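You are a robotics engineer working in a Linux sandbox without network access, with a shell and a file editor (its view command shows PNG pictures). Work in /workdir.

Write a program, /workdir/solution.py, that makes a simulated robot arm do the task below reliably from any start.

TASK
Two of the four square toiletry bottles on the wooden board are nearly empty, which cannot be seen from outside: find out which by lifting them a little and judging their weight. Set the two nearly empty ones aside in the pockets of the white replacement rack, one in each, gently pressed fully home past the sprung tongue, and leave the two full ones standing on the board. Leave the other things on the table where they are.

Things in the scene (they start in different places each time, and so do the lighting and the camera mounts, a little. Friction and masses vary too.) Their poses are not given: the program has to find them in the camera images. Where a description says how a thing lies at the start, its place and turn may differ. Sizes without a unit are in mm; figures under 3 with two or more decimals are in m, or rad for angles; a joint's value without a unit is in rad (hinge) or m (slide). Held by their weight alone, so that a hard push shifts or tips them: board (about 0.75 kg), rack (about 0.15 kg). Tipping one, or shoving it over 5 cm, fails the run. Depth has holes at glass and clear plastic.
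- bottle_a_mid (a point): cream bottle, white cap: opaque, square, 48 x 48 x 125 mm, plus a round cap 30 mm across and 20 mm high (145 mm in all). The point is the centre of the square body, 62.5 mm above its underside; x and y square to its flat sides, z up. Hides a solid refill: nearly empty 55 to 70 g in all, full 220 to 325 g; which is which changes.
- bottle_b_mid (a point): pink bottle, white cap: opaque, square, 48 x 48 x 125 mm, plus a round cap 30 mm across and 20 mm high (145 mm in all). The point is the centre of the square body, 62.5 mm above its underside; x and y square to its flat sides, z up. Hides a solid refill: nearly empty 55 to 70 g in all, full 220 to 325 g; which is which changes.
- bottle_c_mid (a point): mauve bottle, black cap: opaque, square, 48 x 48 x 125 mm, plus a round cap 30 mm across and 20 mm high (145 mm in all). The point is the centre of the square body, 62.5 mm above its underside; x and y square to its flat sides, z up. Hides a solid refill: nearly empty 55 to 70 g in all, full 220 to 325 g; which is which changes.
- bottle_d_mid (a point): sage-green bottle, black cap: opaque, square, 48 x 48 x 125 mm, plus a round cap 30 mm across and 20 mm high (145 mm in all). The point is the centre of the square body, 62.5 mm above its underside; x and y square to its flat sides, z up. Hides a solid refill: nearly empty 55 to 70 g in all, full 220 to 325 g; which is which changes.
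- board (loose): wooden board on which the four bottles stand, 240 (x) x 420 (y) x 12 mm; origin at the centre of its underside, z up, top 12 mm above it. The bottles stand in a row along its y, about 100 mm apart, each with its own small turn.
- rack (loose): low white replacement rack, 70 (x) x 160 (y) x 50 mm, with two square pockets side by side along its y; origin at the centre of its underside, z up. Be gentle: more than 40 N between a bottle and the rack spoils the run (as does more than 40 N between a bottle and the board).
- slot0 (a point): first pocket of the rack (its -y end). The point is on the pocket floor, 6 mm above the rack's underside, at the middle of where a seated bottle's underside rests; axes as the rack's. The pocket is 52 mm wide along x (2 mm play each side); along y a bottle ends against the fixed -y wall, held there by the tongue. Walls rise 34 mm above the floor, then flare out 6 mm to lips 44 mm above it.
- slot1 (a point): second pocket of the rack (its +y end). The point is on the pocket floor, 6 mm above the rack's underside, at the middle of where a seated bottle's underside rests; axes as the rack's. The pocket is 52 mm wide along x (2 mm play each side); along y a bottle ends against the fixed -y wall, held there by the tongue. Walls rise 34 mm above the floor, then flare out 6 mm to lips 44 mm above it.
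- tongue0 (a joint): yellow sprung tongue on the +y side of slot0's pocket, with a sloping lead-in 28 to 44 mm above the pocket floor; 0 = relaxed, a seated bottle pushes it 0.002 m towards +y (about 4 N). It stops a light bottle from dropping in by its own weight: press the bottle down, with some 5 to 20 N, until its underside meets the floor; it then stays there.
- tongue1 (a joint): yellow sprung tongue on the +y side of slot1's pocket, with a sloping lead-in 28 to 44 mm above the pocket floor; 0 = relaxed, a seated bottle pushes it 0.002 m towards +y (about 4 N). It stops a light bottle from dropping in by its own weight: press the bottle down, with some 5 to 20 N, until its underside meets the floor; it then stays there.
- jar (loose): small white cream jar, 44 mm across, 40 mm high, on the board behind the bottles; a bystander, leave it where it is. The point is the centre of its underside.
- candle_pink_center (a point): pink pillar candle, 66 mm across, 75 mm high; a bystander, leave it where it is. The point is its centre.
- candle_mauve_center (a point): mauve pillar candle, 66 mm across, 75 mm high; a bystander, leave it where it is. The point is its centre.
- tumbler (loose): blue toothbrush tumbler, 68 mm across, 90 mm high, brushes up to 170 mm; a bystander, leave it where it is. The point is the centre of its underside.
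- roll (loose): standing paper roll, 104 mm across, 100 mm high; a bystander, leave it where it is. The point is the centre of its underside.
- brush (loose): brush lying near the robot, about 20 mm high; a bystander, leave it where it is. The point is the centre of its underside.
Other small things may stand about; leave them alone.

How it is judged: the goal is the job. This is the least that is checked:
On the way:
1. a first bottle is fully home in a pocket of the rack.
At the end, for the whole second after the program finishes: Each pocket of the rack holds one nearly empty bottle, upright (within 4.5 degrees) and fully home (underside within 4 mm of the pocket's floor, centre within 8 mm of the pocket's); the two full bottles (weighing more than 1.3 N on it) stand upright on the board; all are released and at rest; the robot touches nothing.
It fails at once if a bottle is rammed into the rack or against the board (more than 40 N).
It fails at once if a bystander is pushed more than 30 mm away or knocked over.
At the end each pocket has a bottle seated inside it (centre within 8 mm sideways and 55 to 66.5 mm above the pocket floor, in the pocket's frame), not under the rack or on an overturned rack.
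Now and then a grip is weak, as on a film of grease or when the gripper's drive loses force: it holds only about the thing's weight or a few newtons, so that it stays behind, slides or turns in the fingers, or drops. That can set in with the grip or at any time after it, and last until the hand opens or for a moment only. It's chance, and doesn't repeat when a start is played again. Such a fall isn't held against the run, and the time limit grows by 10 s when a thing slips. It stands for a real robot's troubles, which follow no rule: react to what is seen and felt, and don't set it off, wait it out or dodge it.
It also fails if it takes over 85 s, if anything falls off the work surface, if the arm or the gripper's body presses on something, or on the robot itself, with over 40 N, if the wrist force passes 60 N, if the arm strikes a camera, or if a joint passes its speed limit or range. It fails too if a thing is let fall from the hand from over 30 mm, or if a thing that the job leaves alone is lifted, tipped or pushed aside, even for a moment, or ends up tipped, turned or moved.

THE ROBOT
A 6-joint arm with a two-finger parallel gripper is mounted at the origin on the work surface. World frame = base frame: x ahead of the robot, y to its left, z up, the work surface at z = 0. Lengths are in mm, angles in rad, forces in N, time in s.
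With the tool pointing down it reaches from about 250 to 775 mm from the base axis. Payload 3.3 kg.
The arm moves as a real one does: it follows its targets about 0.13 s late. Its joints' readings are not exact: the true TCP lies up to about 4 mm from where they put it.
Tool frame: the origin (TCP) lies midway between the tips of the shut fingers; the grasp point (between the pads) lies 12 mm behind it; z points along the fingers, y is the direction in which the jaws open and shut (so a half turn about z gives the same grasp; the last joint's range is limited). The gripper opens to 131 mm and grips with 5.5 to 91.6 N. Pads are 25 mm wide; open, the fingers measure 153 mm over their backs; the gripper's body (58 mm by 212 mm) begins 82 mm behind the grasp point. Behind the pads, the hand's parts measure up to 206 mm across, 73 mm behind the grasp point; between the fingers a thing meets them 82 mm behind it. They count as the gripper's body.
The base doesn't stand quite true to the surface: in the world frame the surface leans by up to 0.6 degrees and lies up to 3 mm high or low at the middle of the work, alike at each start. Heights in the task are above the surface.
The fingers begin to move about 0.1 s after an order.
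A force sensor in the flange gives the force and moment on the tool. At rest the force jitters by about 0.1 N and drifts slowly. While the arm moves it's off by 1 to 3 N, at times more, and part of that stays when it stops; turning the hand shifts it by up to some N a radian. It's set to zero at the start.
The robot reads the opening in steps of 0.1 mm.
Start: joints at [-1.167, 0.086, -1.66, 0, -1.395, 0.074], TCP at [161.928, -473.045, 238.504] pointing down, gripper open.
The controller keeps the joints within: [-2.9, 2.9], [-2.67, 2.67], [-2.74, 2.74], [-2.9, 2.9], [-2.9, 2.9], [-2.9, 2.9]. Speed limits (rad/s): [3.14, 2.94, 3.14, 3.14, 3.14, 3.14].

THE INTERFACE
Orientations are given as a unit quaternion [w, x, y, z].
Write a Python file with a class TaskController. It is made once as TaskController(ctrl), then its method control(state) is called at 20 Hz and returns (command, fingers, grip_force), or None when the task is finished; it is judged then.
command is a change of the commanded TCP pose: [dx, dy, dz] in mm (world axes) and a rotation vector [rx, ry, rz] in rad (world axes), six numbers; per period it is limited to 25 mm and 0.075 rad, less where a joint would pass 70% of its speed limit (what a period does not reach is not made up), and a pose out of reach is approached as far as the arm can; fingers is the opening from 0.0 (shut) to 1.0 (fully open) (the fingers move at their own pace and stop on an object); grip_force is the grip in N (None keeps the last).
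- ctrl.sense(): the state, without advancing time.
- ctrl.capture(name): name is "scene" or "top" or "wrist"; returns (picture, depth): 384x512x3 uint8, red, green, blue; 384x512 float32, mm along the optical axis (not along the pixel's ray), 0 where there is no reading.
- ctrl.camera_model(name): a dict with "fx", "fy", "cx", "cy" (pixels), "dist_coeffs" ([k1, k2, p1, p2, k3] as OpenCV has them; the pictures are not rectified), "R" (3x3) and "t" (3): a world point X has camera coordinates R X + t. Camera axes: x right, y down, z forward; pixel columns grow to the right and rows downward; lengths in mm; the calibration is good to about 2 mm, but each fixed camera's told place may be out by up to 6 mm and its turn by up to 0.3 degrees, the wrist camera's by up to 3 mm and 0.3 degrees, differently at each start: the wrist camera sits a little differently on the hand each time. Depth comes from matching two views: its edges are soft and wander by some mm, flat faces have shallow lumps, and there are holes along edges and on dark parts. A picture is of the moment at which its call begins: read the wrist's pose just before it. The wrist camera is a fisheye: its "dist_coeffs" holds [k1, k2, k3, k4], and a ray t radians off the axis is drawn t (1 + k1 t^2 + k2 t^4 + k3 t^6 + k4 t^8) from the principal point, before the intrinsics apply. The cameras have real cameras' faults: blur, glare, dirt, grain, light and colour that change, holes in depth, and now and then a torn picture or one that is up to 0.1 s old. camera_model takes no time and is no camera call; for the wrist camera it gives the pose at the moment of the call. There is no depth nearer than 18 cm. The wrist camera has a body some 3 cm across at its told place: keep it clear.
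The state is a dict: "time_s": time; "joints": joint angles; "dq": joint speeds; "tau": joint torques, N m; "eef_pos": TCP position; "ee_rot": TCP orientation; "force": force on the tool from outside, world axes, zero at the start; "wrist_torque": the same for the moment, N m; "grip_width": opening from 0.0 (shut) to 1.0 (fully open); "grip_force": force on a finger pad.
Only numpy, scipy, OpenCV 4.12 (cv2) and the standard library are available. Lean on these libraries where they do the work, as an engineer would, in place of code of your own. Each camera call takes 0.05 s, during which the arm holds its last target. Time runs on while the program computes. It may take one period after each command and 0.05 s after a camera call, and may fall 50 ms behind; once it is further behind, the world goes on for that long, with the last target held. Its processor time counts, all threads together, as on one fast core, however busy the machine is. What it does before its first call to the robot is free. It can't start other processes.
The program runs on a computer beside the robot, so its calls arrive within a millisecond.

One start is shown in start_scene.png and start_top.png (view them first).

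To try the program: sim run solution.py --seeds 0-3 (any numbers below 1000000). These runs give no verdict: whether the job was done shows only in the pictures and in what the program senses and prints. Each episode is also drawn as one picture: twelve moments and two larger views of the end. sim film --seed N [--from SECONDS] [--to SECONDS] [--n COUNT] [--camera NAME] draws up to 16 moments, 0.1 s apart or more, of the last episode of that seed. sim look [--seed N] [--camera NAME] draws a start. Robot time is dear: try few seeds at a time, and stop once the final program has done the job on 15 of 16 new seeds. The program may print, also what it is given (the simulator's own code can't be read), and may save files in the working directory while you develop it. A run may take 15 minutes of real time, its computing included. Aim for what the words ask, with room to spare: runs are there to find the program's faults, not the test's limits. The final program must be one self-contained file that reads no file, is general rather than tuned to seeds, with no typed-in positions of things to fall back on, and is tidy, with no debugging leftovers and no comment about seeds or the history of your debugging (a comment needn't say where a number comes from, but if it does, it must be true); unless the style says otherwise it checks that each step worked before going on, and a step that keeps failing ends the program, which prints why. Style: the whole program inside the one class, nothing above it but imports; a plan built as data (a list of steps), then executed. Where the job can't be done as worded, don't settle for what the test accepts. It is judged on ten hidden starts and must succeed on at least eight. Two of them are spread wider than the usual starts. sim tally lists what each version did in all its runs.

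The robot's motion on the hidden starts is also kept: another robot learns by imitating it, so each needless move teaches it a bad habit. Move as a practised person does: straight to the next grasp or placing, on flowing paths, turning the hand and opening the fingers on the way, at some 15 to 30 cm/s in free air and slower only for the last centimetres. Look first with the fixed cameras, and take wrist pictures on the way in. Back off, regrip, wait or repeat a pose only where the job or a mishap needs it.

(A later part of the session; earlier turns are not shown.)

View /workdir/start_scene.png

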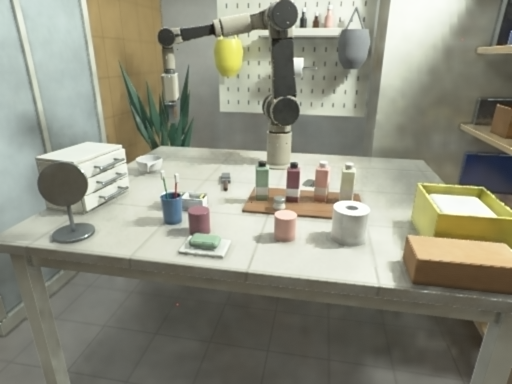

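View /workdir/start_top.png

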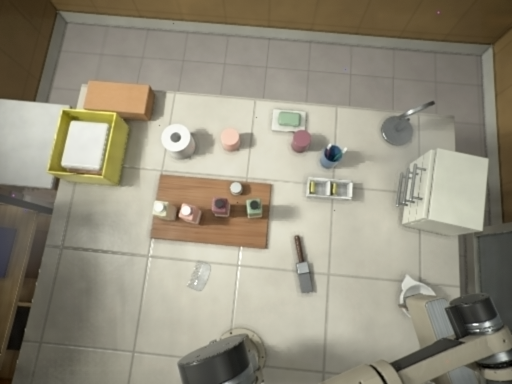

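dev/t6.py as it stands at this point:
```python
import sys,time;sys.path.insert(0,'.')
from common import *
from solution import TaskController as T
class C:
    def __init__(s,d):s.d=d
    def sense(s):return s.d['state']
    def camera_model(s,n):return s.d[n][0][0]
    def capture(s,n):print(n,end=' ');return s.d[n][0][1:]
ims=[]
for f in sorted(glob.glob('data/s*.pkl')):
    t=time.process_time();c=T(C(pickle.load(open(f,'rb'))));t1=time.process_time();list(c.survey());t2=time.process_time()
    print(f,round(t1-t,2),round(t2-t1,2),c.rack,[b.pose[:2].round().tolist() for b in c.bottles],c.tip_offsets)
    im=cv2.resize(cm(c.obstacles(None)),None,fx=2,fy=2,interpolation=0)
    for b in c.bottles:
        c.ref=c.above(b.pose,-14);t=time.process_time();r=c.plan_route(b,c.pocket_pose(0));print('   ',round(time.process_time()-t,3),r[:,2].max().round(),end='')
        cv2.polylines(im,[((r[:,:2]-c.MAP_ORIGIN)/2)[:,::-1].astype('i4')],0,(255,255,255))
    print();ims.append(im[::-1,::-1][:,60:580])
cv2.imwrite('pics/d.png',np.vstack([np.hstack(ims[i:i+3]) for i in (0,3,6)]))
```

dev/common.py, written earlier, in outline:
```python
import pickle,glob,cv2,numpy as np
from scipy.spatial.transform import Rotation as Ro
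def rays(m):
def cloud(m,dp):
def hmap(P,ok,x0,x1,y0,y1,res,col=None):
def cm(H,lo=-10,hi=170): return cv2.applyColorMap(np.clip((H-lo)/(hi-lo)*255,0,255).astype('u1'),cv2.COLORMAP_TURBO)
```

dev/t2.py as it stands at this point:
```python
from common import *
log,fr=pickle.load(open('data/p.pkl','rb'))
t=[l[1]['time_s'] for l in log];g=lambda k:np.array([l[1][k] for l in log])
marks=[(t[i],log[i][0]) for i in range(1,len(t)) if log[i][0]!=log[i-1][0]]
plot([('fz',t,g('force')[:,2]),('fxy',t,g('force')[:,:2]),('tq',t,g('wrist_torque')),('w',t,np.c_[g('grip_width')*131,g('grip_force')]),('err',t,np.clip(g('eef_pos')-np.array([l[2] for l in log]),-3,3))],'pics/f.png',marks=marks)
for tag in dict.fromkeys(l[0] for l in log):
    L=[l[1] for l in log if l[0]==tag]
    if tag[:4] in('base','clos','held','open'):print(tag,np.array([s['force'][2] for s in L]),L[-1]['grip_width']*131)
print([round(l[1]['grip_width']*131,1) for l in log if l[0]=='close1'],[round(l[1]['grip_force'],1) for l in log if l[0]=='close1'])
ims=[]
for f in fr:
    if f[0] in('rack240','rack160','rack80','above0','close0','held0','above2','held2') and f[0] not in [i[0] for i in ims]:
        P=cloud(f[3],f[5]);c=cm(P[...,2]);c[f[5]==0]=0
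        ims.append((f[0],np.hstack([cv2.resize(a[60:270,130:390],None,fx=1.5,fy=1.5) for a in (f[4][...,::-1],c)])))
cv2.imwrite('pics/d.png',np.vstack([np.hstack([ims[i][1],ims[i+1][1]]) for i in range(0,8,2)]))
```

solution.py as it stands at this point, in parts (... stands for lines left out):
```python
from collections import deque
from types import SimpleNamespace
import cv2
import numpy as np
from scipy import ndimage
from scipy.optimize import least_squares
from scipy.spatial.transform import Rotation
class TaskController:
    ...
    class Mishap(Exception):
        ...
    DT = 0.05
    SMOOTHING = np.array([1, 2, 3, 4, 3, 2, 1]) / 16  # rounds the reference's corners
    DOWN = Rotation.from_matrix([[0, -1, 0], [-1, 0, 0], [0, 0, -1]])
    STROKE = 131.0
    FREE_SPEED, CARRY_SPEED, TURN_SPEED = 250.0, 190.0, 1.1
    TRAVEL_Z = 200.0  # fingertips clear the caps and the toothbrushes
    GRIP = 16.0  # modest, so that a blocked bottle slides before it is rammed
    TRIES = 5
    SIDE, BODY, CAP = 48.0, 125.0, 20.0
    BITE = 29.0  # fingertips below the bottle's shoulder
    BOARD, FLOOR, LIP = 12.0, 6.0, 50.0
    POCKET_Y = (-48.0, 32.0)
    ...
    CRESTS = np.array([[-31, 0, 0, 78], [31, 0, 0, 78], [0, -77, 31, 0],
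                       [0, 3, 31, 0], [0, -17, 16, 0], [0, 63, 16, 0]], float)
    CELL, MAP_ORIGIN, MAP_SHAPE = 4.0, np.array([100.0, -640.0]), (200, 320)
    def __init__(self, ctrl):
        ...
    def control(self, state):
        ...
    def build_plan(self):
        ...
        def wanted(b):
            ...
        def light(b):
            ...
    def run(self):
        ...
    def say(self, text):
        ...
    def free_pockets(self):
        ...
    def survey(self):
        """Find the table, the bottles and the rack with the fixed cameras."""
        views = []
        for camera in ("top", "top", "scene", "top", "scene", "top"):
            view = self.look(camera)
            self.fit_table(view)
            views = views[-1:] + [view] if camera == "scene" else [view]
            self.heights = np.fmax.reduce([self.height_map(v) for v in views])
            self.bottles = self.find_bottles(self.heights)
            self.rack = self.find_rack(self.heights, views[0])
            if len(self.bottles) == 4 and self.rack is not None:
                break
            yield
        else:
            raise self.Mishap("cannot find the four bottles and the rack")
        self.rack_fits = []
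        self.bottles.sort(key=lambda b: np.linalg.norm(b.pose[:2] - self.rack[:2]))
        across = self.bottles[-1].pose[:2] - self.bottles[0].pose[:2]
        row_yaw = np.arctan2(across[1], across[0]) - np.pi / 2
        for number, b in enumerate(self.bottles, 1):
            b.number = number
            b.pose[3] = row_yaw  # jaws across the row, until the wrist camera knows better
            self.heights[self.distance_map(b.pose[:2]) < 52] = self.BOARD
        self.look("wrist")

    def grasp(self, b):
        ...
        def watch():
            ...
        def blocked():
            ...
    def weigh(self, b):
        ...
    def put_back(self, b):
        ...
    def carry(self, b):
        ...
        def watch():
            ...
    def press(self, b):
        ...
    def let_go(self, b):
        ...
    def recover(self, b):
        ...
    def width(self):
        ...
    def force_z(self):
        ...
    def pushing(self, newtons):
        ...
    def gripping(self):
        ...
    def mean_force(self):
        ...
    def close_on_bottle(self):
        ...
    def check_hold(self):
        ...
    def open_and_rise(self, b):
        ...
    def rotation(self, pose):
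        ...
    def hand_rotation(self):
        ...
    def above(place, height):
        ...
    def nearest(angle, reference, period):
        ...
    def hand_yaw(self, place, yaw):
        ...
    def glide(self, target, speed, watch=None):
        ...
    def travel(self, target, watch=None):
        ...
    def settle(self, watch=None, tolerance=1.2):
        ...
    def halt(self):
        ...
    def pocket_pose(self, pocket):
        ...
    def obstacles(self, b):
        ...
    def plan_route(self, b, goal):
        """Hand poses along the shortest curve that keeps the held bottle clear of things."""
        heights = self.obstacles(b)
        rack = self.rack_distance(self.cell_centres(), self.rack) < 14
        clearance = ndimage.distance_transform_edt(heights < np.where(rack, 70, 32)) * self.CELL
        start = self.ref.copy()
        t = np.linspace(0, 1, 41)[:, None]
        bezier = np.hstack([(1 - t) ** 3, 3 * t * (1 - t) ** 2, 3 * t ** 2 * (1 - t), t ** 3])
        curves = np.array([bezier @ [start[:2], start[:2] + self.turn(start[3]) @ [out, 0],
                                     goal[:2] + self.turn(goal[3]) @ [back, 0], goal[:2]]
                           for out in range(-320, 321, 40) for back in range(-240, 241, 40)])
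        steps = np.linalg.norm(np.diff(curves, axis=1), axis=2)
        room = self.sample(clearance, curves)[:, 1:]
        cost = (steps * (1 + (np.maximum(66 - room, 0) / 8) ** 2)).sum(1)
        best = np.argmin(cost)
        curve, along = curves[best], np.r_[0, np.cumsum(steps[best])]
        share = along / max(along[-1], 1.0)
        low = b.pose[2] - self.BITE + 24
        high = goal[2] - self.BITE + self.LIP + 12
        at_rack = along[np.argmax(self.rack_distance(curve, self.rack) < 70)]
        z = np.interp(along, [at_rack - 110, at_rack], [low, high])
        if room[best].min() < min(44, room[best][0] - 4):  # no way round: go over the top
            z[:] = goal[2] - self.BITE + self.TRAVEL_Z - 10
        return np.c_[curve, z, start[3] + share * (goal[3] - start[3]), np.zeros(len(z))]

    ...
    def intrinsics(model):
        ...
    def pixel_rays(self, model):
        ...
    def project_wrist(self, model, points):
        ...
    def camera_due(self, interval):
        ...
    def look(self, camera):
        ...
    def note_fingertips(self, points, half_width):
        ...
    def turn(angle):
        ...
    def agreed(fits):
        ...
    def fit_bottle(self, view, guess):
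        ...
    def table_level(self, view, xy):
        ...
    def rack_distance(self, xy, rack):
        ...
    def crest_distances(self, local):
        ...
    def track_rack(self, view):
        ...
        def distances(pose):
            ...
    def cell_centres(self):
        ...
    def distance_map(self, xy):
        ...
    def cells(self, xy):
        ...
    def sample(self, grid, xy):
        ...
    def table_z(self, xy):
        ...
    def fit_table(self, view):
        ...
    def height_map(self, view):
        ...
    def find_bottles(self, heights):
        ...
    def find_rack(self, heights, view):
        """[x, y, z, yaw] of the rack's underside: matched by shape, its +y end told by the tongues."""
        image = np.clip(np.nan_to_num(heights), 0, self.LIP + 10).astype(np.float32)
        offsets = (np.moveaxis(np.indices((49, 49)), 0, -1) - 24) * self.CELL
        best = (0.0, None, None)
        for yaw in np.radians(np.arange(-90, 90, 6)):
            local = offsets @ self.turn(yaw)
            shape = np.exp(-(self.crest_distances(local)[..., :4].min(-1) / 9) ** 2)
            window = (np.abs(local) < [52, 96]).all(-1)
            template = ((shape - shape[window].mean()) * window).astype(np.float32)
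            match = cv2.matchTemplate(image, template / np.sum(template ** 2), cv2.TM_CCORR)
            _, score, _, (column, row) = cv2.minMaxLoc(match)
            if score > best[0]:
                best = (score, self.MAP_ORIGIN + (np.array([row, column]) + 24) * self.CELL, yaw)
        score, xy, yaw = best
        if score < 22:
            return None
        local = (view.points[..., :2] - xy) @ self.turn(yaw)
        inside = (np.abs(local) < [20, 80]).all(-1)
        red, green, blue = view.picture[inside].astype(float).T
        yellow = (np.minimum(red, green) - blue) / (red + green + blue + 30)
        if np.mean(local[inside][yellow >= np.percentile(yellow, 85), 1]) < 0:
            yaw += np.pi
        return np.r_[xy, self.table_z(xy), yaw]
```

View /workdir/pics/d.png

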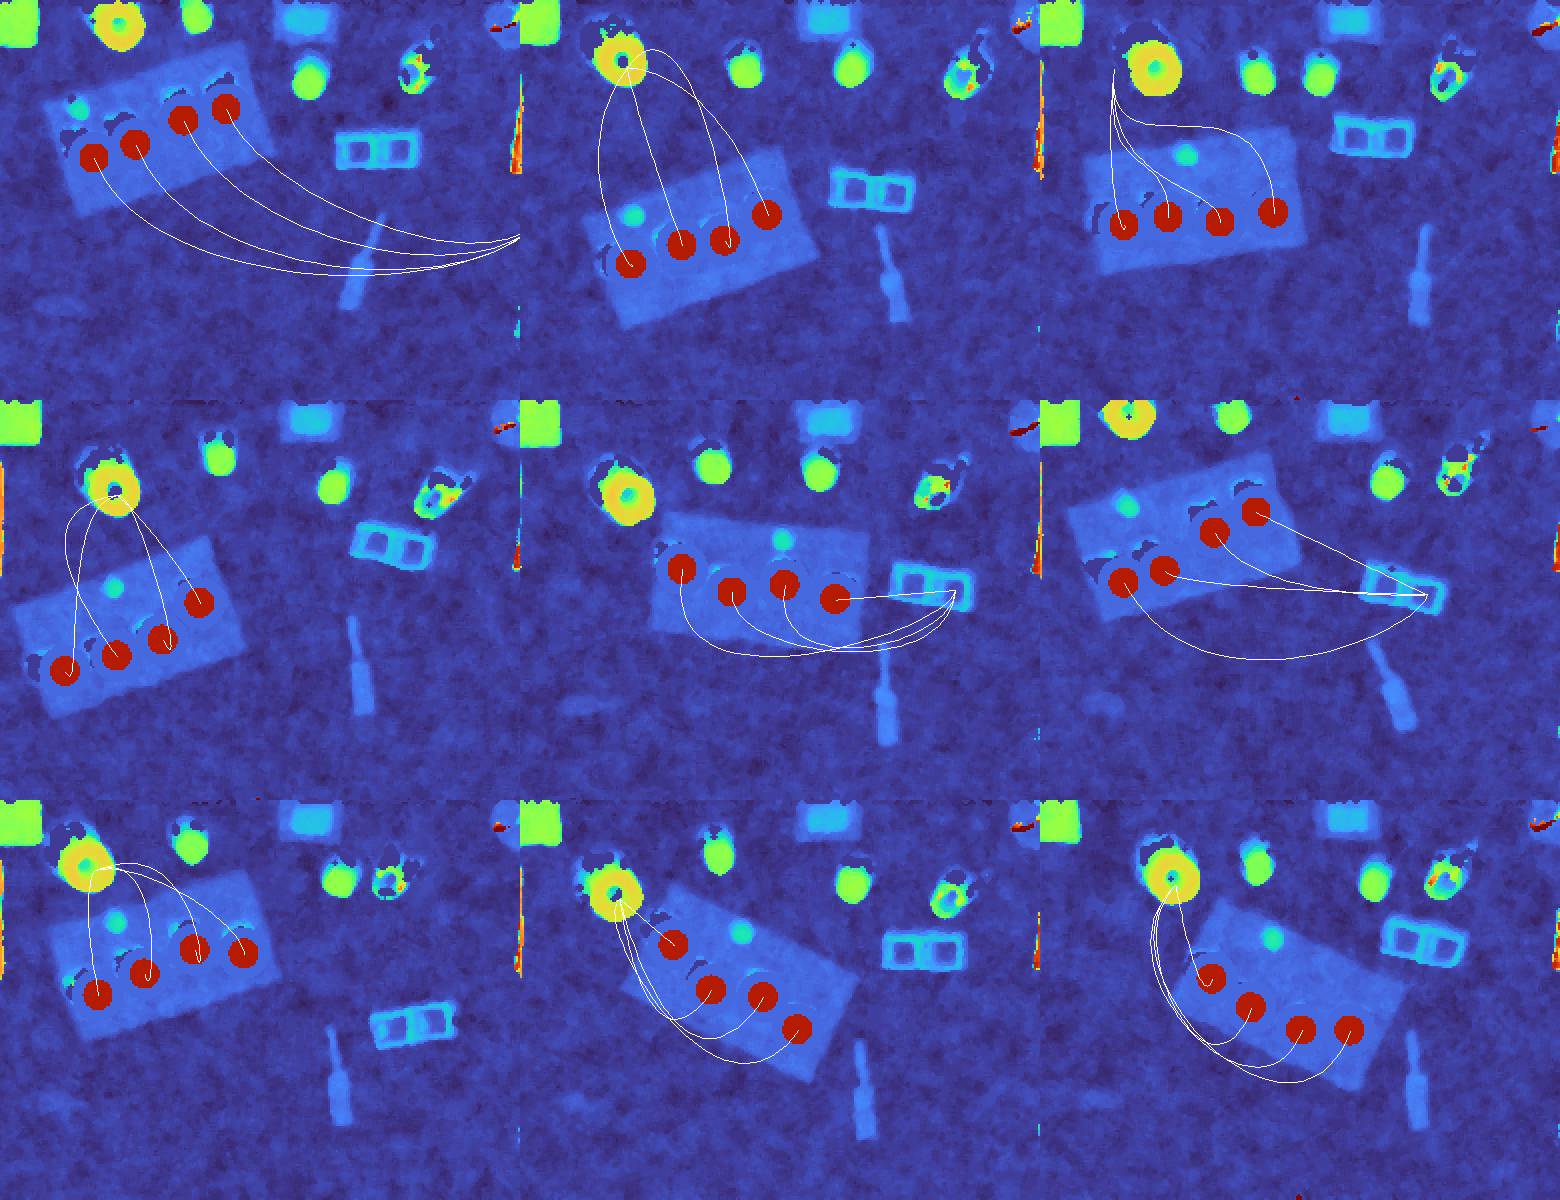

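```bash
cd /workdir; python3 - <<'E'
s=open('solution.py').read()
a=s.index("        image = np.clip(np.nan_to_num(heights), 0, self.LIP + 10)");b=s.index("        local = (view.points[..., :2] - xy) @ self.turn(yaw)")
s=s[:a]+'''        tall = ndimage.binary_dilation(heights > self.LIP + 12, iterations=3)
        image = np.where(tall, 0, np.clip(np.nan_to_num(heights) - 10, 0, 30)).astype(np.float32)
        offsets = (np.moveaxis(np.indices((49, 49)), 0, -1) - 24) * self.CELL
        best = (0.0, None, None)
        for yaw in np.radians(np.arange(-90, 90, 6)):
            template = np.exp(-(self.crest_distances(offsets @ self.turn(yaw)).min(-1) / 8) ** 2)
            match = cv2.matchTemplate(image, template.astype(np.float32), cv2.TM_CCOEFF_NORMED)
            _, score, _, (column, row) = cv2.minMaxLoc(match)
            if score > best[0]:
                best = (score, self.MAP_ORIGIN + (np.array([row, column]) + 24) * self.CELL, yaw)
        score, xy, yaw = best
        print(round(score,2))
        if score < 0.6:
            return None
'''+s[b:]
s=s.replace('''        clearance = ndimage.distance_transform_edt(heights < np.where(rack, 70, 32)) * self.CELL
''','''        blocked = ndimage.binary_opening(heights > np.where(rack, 70, 32), np.ones((4, 4)))
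        blocked |= np.abs(self.distance_map([0, 0]) - 512) > 300  # out of the arm's reach
        clearance = ndimage.distance_transform_edt(~blocked) * self.CELL
''').replace("< 52] = self.BOARD","< 56] = self.BOARD")
open('solution.py','w').write(s)
E
python3 dev/t6.py; sed -i '/print(round(score,2))/d' solution.py
```

View /workdir/pics/d.png

```text
top 1.0
wrist data/s0.pkl 0.14 0.25 [ 380.   -444.     -8.45   -1.57] [[680.0, 66.0], [658.0, 151.0], [609.0, 247.0], [582.0, 330.0]] [array([-2.76, -0.82,  0.  ])]
    0.045 156.0    0.038 156.0    0.037 156.0    0.037 156.0
top 1.0
wrist data/s1.pkl 0.13 0.24 [ 372.   -356.      0.99   -1.57] [[468.0, 24.0], [418.0, 109.0], [408.0, 194.0], [370.0, 296.0]] [array([-3.3 ,  1.51,  0.  ])]
    0.041 165.0    0.033 165.0    0.033 165.0    0.037 165.0
top 1.0
wrist data/s12526.pkl 0.11 0.2 [ 364.   -440.      1.44   -1.57] [[474.0, 51.0], [454.0, 158.0], [464.0, 262.0], [448.0, 350.0]] [array([2.92, 2.36, 0.  ])]
    0.041 165.0    0.037 165.0    0.039 165.0    0.038 165.0
top 1.0
wrist data/s12912.pkl 0.16 0.22 [ 340.   -428.      1.51    1.57] [[492.0, 119.0], [418.0, 193.0], [387.0, 285.0], [356.0, 388.0]] [array([-1.12,  0.13,  0.  ])]
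    0.039 166.0    0.033 166.0    0.033 166.0    0.033 166.0
top 1.0
wrist data/s14601.pkl 0.13 0.21 [ 464.   -524.    -11.01   -1.57] [[500.0, -113.0], [528.0, -11.0], [514.0, 94.0], [560.0, 194.0]] [array([1.46, 1.53, 0.  ])]
    0.036 153.0    0.027 153.0    0.034 153.0    0.036 153.0
top 0.83
wrist data/s22958.pkl 0.11 0.22 [ 520.   -204.     -0.07   -0.21] [[674.0, 86.0], [633.0, 169.0], [557.0, 269.0], [533.0, 350.0]] [array([-1.  ,  1.96,  0.  ])]
    0.038 164.0    0.036 164.0    0.032 164.0    0.033 164.0
top 1.0
wrist data/s34085.pkl 0.12 0.21 [ 584.   -224.      5.38    1.57] [[591.0, 30.0], [599.0, 129.0], [550.0, 229.0], [508.0, 322.0]] [array([-1.05,  1.01,  0.  ])]
    0.043 169.0    0.035 169.0    0.033 169.0    0.033 169.0
top 1.0
wrist data/s60154.pkl 0.15 0.24 [ 376.   -436.     -1.6     1.57] [[439.0, -37.0], [504.0, 32.0], [518.0, 136.0], [608.0, 211.0]] [array([-0.54, -0.32,  0.  ])]
    0.032 162.0    0.029 162.0    0.028 162.0    0.029 290.0
top 1.0
wrist data/s66210.pkl 0.12 0.19 [ 404.   -436.     -0.04   -0.84] [[438.0, -101.0], [438.0, -4.0], [483.0, 96.0], [541.0, 174.0]] [array([-0.37,  2.65,  0.  ])]
    0.039 164.0    0.033 164.0    0.035 164.0    0.033 164.0
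top 0.82
wrist data/s69366.pkl 0.09 0.22 [ 624.   -196.     -0.41    0.21] [[470.0, 12.0], [454.0, 109.0], [464.0, 209.0], [502.0, 308.0]] [array([-2.09,  1.73,  0.  ])]
    0.04 164.0    0.035 164.0    0.034 164.0    0.036 164.0
```

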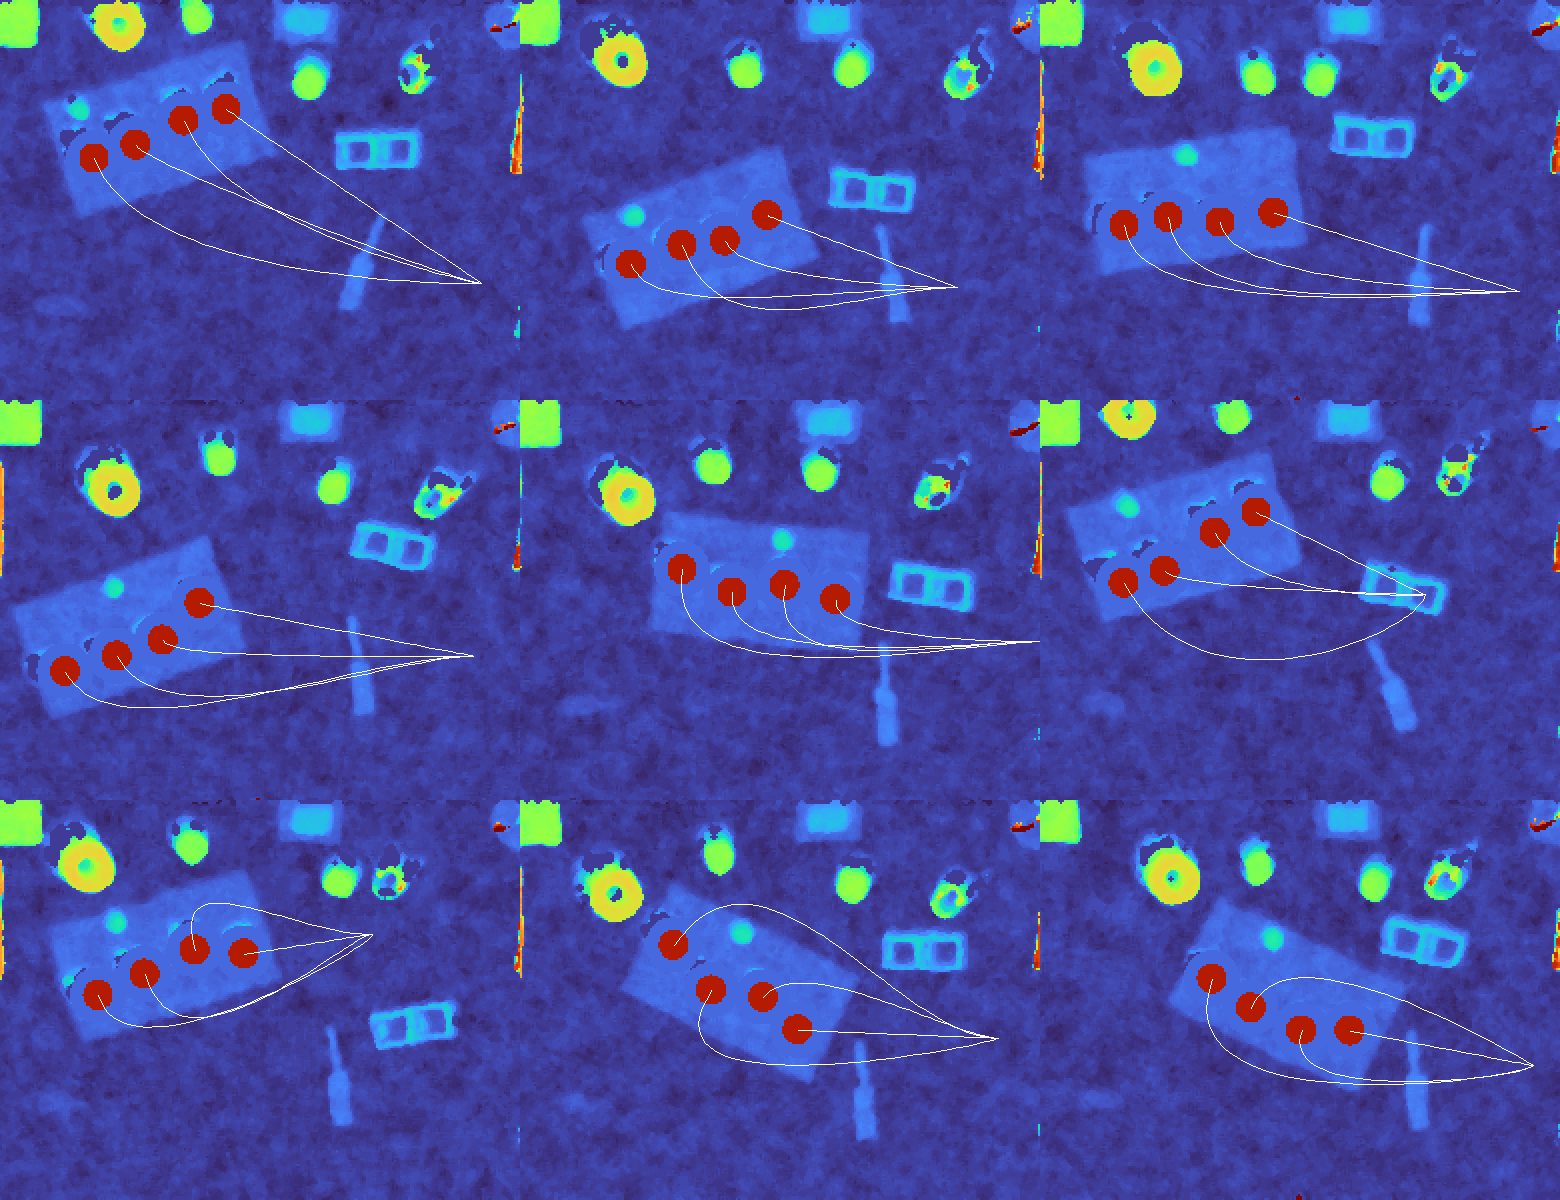

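```bash
cd /workdir; python3 - <<'E'
s=open('solution.py').read()
s=s.replace("np.clip(np.nan_to_num(heights) - 10, 0, 30)","np.clip(np.nan_to_num(heights), -10, 40)")
s=s.replace("        best = np.argmin(cost)\n","        cramped = room.min(1) < min(50, self.sample(clearance, start[:2]) - 6,\n                                    self.sample(clearance, goal[:2]) - 6)\n        best = np.argmin(cost + 1e5 * cramped)\n")
s=s.replace("if room[best].min() < min(44, room[best][0] - 4):","if cramped[best]:")
s=s.replace("        if score < 0.6:","        print(round(score,2))\n        if score < 0.6:")
open('solution.py','w').write(s)
E
python3 dev/t6.py; sed -i '/print(round(score,2))/d' solution.py
```

View /workdir/pics/d.png

```text
top 0.85
wrist data/s0.pkl 0.12 0.16 [ 596.   -232.     -5.49    0.  ] [[680.0, 66.0], [658.0, 151.0], [609.0, 247.0], [582.0, 330.0]] [array([-2.76, -0.82,  0.  ])]
    0.035 159.0    0.033 159.0    0.034 159.0    0.023 159.0
top 0.86
wrist data/s1.pkl 0.1 0.17 [ 516.  -184.     2.3   -0.1] [[468.0, 24.0], [418.0, 109.0], [408.0, 194.0], [370.0, 296.0]] [array([-3.3 ,  1.51,  0.  ])]
    0.035 166.0    0.033 166.0    0.035 166.0    0.035 166.0
top 0.84
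wrist data/s12526.pkl 0.11 0.22 [ 624.   -144.      3.85   -0.1 ] [[474.0, 51.0], [454.0, 158.0], [464.0, 262.0], [448.0, 350.0]] [array([2.92, 2.36, 0.  ])]
    0.036 168.0    0.026 168.0    0.023 168.0    0.024 168.0
top 0.82
wrist data/s12912.pkl 0.11 0.21 [ 604.   -264.      3.48   -0.21] [[492.0, 119.0], [418.0, 193.0], [387.0, 285.0], [356.0, 388.0]] [array([-1.12,  0.13,  0.  ])]
    0.039 167.0    0.034 167.0    0.034 167.0    0.034 167.0
top 0.86
wrist data/s14601.pkl 0.12 0.19 [ 524.   -304.     -8.98   -0.21] [[500.0, -113.0], [528.0, -11.0], [514.0, 94.0], [560.0, 194.0]] [array([1.46, 1.53, 0.  ])]
    0.029 155.0    0.031 155.0    0.035 155.0    0.023 155.0
top 0.84
wrist data/s22958.pkl 0.11 0.19 [ 520.   -204.     -0.07   -0.21] [[674.0, 86.0], [633.0, 169.0], [557.0, 269.0], [533.0, 350.0]] [array([-1.  ,  1.96,  0.  ])]
    0.042 164.0    0.036 164.0    0.036 164.0    0.036 164.0
top 0.84
wrist data/s34085.pkl 0.11 0.22 [ 448.   -308.      4.87    0.21] [[591.0, 30.0], [599.0, 129.0], [550.0, 229.0], [508.0, 322.0]] [array([-1.05,  1.01,  0.  ])]
    0.04 169.0    0.034 169.0    0.035 169.0    0.037 169.0
top 0.84
wrist data/s60154.pkl 0.14 0.24 [ 592.   -284.      1.13    0.  ] [[439.0, -37.0], [504.0, 32.0], [518.0, 136.0], [608.0, 211.0]] [array([-0.54, -0.32,  0.  ])]
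    0.045 165.0    0.034 165.0    0.034 293.0    0.035 293.0
top 0.84
wrist data/s66210.pkl 0.14 0.22 [ 612.   -248.      1.75   -0.21] [[438.0, -101.0], [438.0, -4.0], [483.0, 96.0], [541.0, 174.0]] [array([-0.37,  2.65,  0.  ])]
    0.042 166.0    0.032 166.0    0.032 166.0    0.032 294.0
top 0.82
wrist data/s69366.pkl 0.09 0.21 [ 628.   -196.     -0.41    0.21] [[470.0, 12.0], [454.0, 109.0], [464.0, 209.0], [502.0, 308.0]] [array([-2.09,  1.73,  0.  ])]
    0.04 164.0    0.028 164.0    0.033 164.0    0.029 164.0
```

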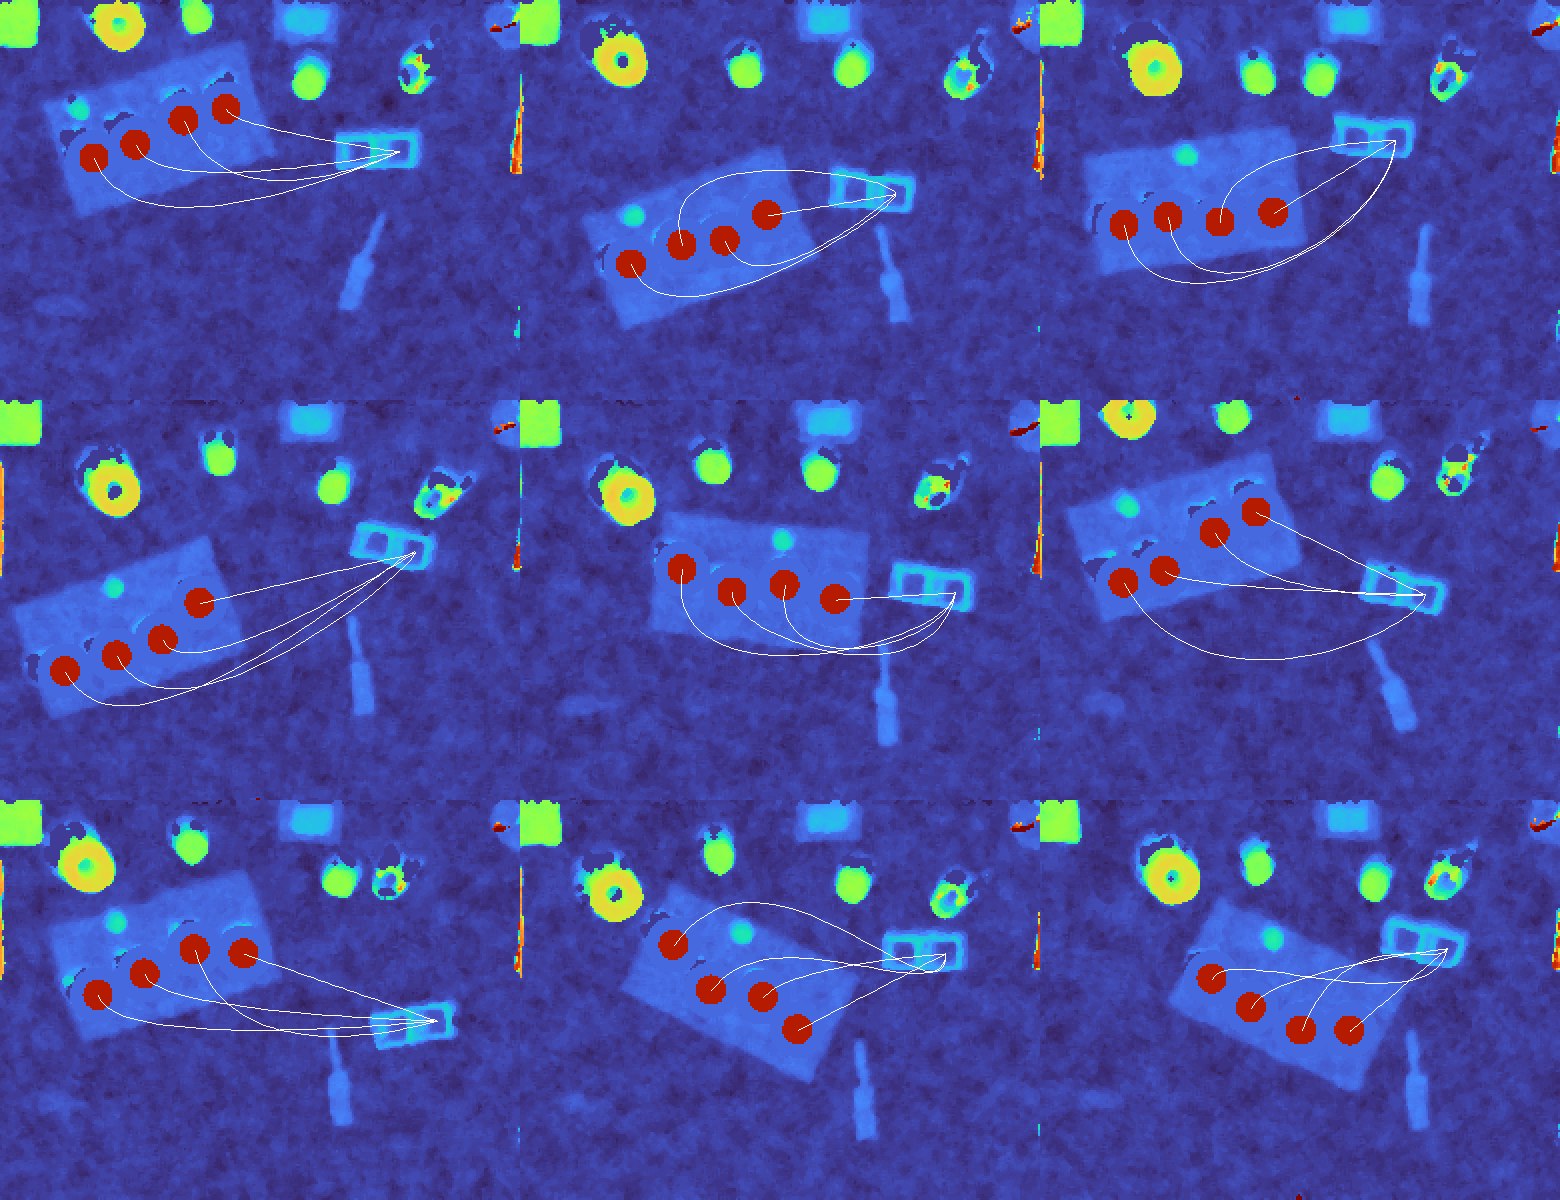

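```bash
cd /workdir; python3 - <<'E'
s=open('solution.py').read()
a=s.index("        curves = np.array([bezier @");b=s.index("        steps = np.linalg.norm(np.diff(curves")
s=s[:a]+'''        spokes = np.array([self.turn(angle)[0] for angle in np.radians(np.arange(0, 360, 24))])
        handles = np.vstack([[0, 0], 110 * spokes, 230 * spokes, 360 * spokes])
        curves = bezier @ np.array([[start[:2], start[:2] + out, goal[:2] + back, goal[:2]]
                                    for out in handles for back in handles[:31]])
'''+s[b:]
open('solution.py','w').write(s)
E
python3 dev/t6.py | grep -v data
cat > dev/hooks.py <<'E'

import pickle, time
_Base = TaskController
class TaskController(_Base):
    def __init__(s, ctrl):
        s.log=[]; s.frames=[]; s.tag='start'; s.cpu=[]
        cap=ctrl.capture
        class C:
            sense=staticmethod(ctrl.sense); camera_model=staticmethod(ctrl.camera_model)
            @staticmethod
            def capture(n):
                st=ctrl.sense(); m=ctrl.camera_model(n); im,dp=cap(n)
                s.frames.append((s.tag,n,st,m,im,dp)); return im,dp
        s.id='%05d'%(abs(int(ctrl.camera_model('top')['t'][0]*1000))%100000); print('id',s.id)
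        for n in ('grasp','weigh','put_back','carry','press','let_go','recover','stand_up'):
            if hasattr(s,n): s.wrap(n)
        super().__init__(C)
    def wrap(s,n):
        f=getattr(s,n)
        def g(b,*a):
            s.tag=f'{n}{b.number}'; s.t0=s.state['time_s']
            yield from f(b,*a)
            np.set_printoptions(precision=2,suppress=True)
            if n=='grasp': s.say(f'  grasped {b.pose} w={s.width():.1f} dF={s.force_z()-s.tare:.1f} tips={np.median(s.tip_offsets,0)[:2]} nrack={len(s.rack_fits)} rack={s.rack}'); s.gp=b.pose.copy()
            if n=='carry': s.say(f'  carried nrack={len(s.rack_fits)} rack={s.rack} meanF={s.tare-np.mean([l[1]["force"][2] for l in s.log if l[0]==s.tag]):.2f}')
            if n=='press': s.gp=b.pose.copy(); s.say(f'  pressed dz={s.state["eef_pos"][2]-b.pose[2]+s.BITE:.1f} F={s.force_z()-s.tare:.1f}')
            if n=='let_go': s.say(f'  left at {(b.pose[:2]-s.gp[:2])@s.turn(s.gp[3])} dz={b.pose[2]-s.gp[2]:.1f} dyaw={np.degrees(b.pose[3]-s.gp[3]):.1f}')
        g.__name__=n; setattr(s,n,g)
    def inject(s,r): return r
    def control(s,st):
        t=time.process_time()
        try: r=super().control(st)
        except Exception:
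            import traceback; traceback.print_exc(); r=None
        s.log.append((s.tag,st,s.sent.copy(),s.opening,time.process_time()-t))
        if r is None or (st['time_s']>83 and not hasattr(s,'dumped')):
            s.dumped=1
            fr=[(a,n,b,m,cv2.imencode('.jpg',im,[1,95])[1],cv2.imencode('.png',(dp*10).clip(0,65535).astype('u2'))[1]) for a,n,b,m,im,dp in s.frames[-220:]]
            pickle.dump((s.log,fr),open(f'/workdir/data/r{s.id}.pkl','wb'))
        return r if r is None else s.inject(r)
E
cat > dev/go.sh <<'E'
cd /workdir; cat solution.py dev/hooks.py $2 > dev/run.py; sim run dev/run.py --seeds $1
E
cat > dev/pl.py <<'E'
from common import *
import sys
log,fr=pickle.load(open(f'data/r{sys.argv[1]}.pkl','rb'))
if len(sys.argv)>2: log=[l for l in log if float(sys.argv[2])<l[1]['time_s']<float(sys.argv[3])]
t=np.array([l[1]['time_s'] for l in log]);g=lambda k:np.array([l[1][k] for l in log]);p=g('eef_pos')
marks=[(t[i],log[i][0]+' %.1f'%t[i]) for i in range(1,len(t)) if log[i][0]!=log[i-1][0]]
v=np.r_[0,np.linalg.norm(np.diff(p,axis=0),axis=1)/np.diff(t)]
plot([('f',t,g('force')),('z',t,np.c_[p[:,2],[l[2][2] for l in log]]),('speed',t,v),('w',t,np.c_[g('grip_width')*131,g('grip_force')]),('cpu',t,np.c_[[l[4] for l in log],np.r_[np.diff(t),0]].clip(0,.25))],'pics/f.png',marks=marks)
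E
sh dev/go.sh 1
```

```text
    0.048 159.0    0.039 159.0    0.039 159.0    0.039 159.0
    0.036 166.0    0.027 166.0    0.03 166.0    0.035 166.0
    0.044 168.0    0.036 168.0    0.036 168.0    0.036 168.0
    0.044 167.0    0.04 167.0    0.037 167.0    0.038 167.0
    0.044 155.0    0.041 155.0    0.039 155.0    0.038 155.0
    0.045 164.0    0.038 164.0    0.038 164.0    0.038 164.0
    0.042 169.0    0.036 169.0    0.037 169.0    0.038 169.0
    0.044 165.0    0.037 165.0    0.037 165.0    0.038 293.0
    0.044 166.0    0.039 166.0    0.035 166.0    0.024 294.0
    0.033 164.0    0.027 164.0    0.025 164.0    0.025 164.0
seed 1: ran (74.21 s, 0.21 s of it while the program computed)
  peaks (forces smoothed over 0.04 s; joint_speed as a share of its limit): {'wrist_N': 3.81, 'joint_speed': 0.23}
  printed:
    id 29521
    [  4.9 s]   grasped [686.27  53.07 140.36   0.52] w=48.1 dF=1.1 tips=[-1.94 -0.89] nrack=3 rack=[ 595.45 -242.31    0.64    0.02]
    [  5.9 s] bottle 1 reads 3.55 N: full
    [  7.5 s]   left at [ 1.14 -0.39] dz=-0.2 dyaw=-2.7
    [  9.8 s]   grasped [663.9  139.21 140.72   0.31] w=47.8 dF=1.6 tips=[-1.73 -0.9 ] nrack=3 rack=[ 595.45 -242.31    0.64    0.02]
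    [ 10.8 s] bottle 2 reads 0.98 N: light
    [ 12.3 s] carry, bottle 2: the bottle has slipped in the fingers
    [ 23.9 s]   grasped [663.34 139.75 140.81   0.31] w=47.8 dF=0.8 tips=[-1.73 -0.9 ] nrack=7 rack=[ 596.56 -240.69   -0.11    0.02]
    [ 25.4 s] carry, bottle 2: the bottle has slipped in the fingers
    [ 36.5 s]   grasped [663.3  139.28 140.87   0.29] w=47.8 dF=0.9 tips=[-1.73 -0.9 ] nrack=10 rack=[ 596.79 -240.44   -0.21    0.02]
    [ 38.0 s] carry, bottle 2: the bottle has slipped in the fingers
    [ 49.1 s]   grasped [663.38 138.56 140.81   0.32] w=48.0 dF=0.9 tips=[-1.73 -0.9 ] nrack=13 rack=[ 596.92 -240.32   -0.2     0.02]
    [ 50.6 s] carry, bottle 2: the bottle has slipped in the fingers
    [ 61.6 s]   grasped [663.01 137.92 140.78   0.33] w=48.1 dF=1.2 tips=[-1.73 -0.9 ] nrack=16 rack=[ 596.79 -240.33   -0.21    0.02]
    [ 63.2 s] carry, bottle 2: the bottle has slipped in the fingers
    [ 72.3 s] stopped: carry keeps failing: the bottle has slipped in the fingers
seed 1 drawn, picture: /workdir/pics/film_12_1.png
1 run
```

```bash
cd /workdir; cat >> dev/common.py <<'E'
def load(i):
    log,fr=pickle.load(open(f'data/r{i}.pkl','rb'))
    return log,[(a,n,b,m,cv2.imdecode(im,1),cv2.imdecode(dp,-1).astype('f4')/10) for a,n,b,m,im,dp in fr]
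E
cat > dev/fr.py <<'E'
from common import *
import sys
log,fr=load(sys.argv[1]);fr=[f for f in fr if float(sys.argv[2])<f[2]['time_s']<float(sys.argv[3]) and f[1]=='wrist'][:20];o=[]
wide=len(sys.argv)>4
for f in fr:
    im=cv2.convertScaleAbs(f[4][...,::-1],alpha=130/f[4][:250].mean());im=cv2.resize(im[0:280,100:420] if wide else im[140:270,195:345],(320,280),interpolation=2)
    cv2.putText(im,'%s %.2f z%d'%(f[0],f[2]['time_s'],f[2]['eef_pos'][2]),(3,14),0,.5,(0,255,255));o.append(im)
o+=[o[0]*0]*(-len(o)%5);cv2.imwrite('pics/d.png',np.vstack([np.hstack(o[i:i+5]) for i in range(0,len(o),5)]))
E
python3 dev/fr.py 29521 9.5 13; python3 dev/pl.py 29521 0 14
```

View /workdir/pics/d.png

View /workdir/pics/f.png

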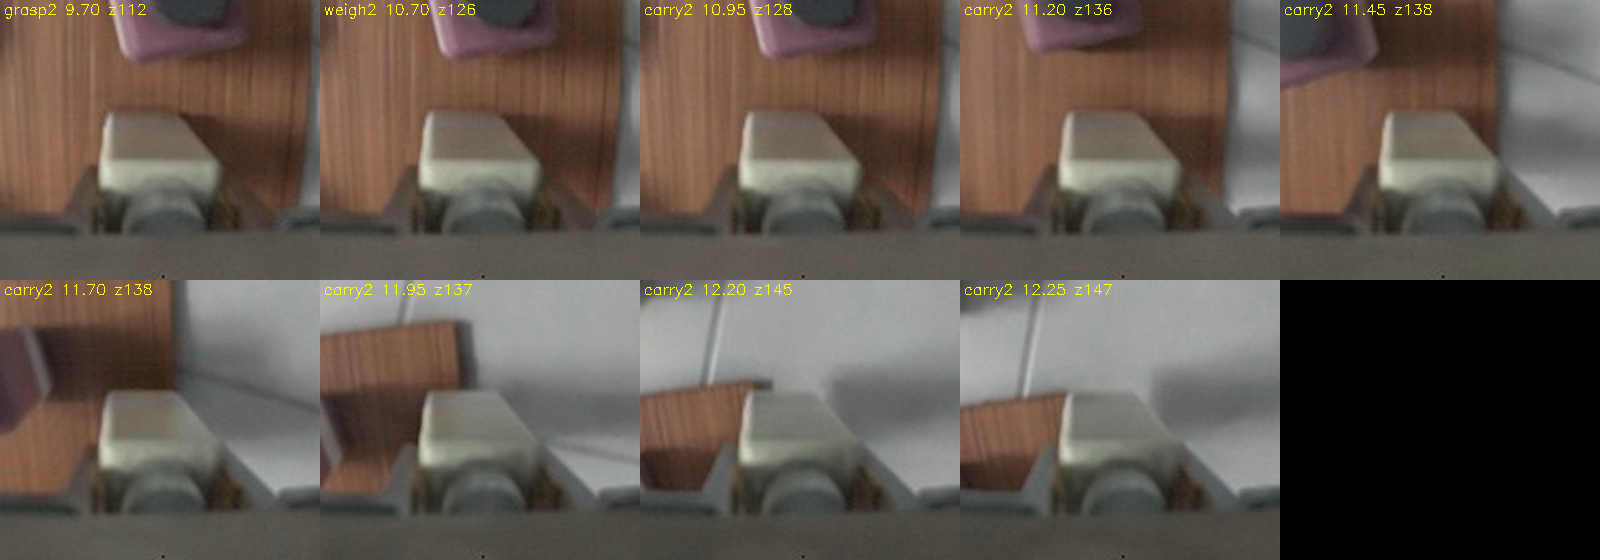

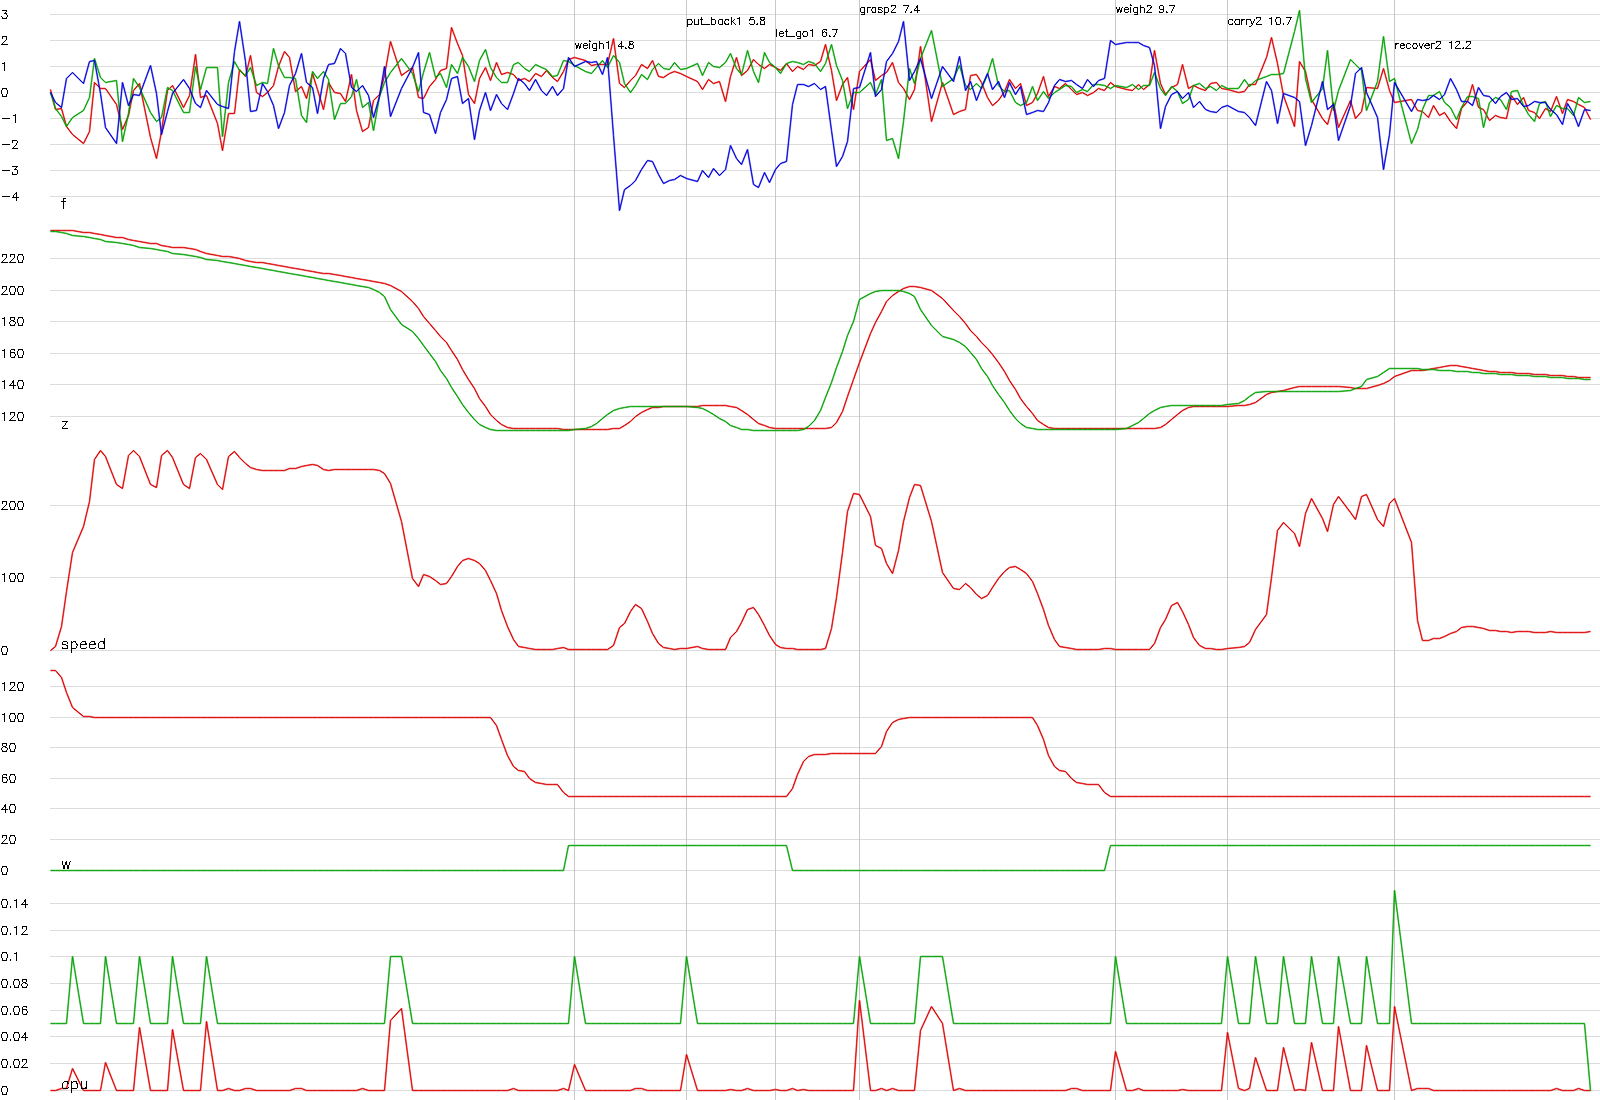

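```bash
cd /workdir; cat > dev/t7.py <<'E'
from common import *
log,fr=load('29521')
_,f0=pickle.load(open('data/p.pkl','rb'));F={f[0]:f for f in f0}
def hp(im):
    g=np.log(im.astype('f4').sum(2)+20);return cv2.GaussianBlur(g,(0,0),1.2)-cv2.GaussianBlur(g,(0,0),3)
def m(a,b,box):
    u0,u1,v0,v1=box
    r=cv2.matchTemplate(hp(b)[v0-10:v1+4,u0-4:u1+4],hp(a)[v0:v1,u0:u1],cv2.TM_CCOEFF_NORMED);_,s,_,(u,v)=cv2.minMaxLoc(r);return '%.2f(%d,%d)%.2f'%(s,u-4,v-10,r[10,4])
for box in[(250,296,200,243),(250,292,207,243)]:
  print(box,[m(F['close%d'%i][4],F['held%d'%i][4],box) for i in range(4)])
  for i,f in enumerate(fr):
    if f[0][:5]=='grasp':ref=f;continue
    if f[0][:5] in('weigh','carry') and f[2]['time_s']<26:print(m(ref[4],f[4],box),m(fr[i-1][4],f[4],box),end=' | ')
  print()
E
python3 dev/t7.py
```

```text
(250, 296, 200, 243) ['0.67(-3,-6)0.05', '1.00(0,0)1.00', '0.97(0,0)0.97', '0.99(0,0)0.99']
0.98(0,0)0.98 0.98(0,0)0.98 | 0.99(0,0)0.99 0.99(0,0)0.99 | 0.99(0,0)0.99 1.00(0,0)1.00 | 0.99(0,0)0.99 0.99(0,0)0.99 | 0.96(0,0)0.96 0.97(0,0)0.97 | 0.88(0,0)0.88 0.90(0,0)0.90 | 0.77(0,0)0.77 0.93(0,0)0.93 | 0.73(0,-1)0.73 0.97(0,0)0.97 | 0.70(0,-1)0.70 0.99(0,0)0.99 | 1.00(0,0)1.00 1.00(0,0)1.00 | 0.99(0,0)0.99 0.99(0,0)0.99 | 0.97(0,0)0.97 0.98(0,0)0.98 | 0.90(0,0)0.90 0.92(0,0)0.92 | 0.80(0,0)0.80 0.94(0,0)0.94 | 0.70(0,0)0.70 0.95(0,0)0.95 | 0.71(0,0)0.71 0.99(0,0)0.99 | 
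(250, 292, 207, 243) ['0.61(-2,-6)-0.20', '1.00(0,0)1.00', '0.96(0,0)0.96', '0.99(0,0)0.99']
0.97(0,0)0.97 0.97(0,0)0.97 | 0.99(0,0)0.99 0.99(0,0)0.99 | 0.99(0,0)0.99 1.00(0,0)1.00 | 0.99(0,0)0.99 0.99(0,0)0.99 | 0.96(0,0)0.96 0.97(0,0)0.97 | 0.90(0,0)0.90 0.94(0,0)0.94 | 0.78(0,0)0.78 0.93(0,0)0.93 | 0.75(0,0)0.75 0.97(0,0)0.97 | 0.74(0,0)0.74 0.99(0,0)0.99 | 1.00(0,0)1.00 1.00(0,0)1.00 | 0.98(0,0)0.98 0.98(0,0)0.98 | 0.96(0,0)0.96 0.98(0,0)0.98 | 0.93(0,0)0.93 0.95(0,0)0.95 | 0.79(0,0)0.79 0.93(0,0)0.93 | 0.71(0,0)0.71 0.95(0,0)0.95 | 0.71(0,0)0.71 0.99(0,0)0.99 |
```

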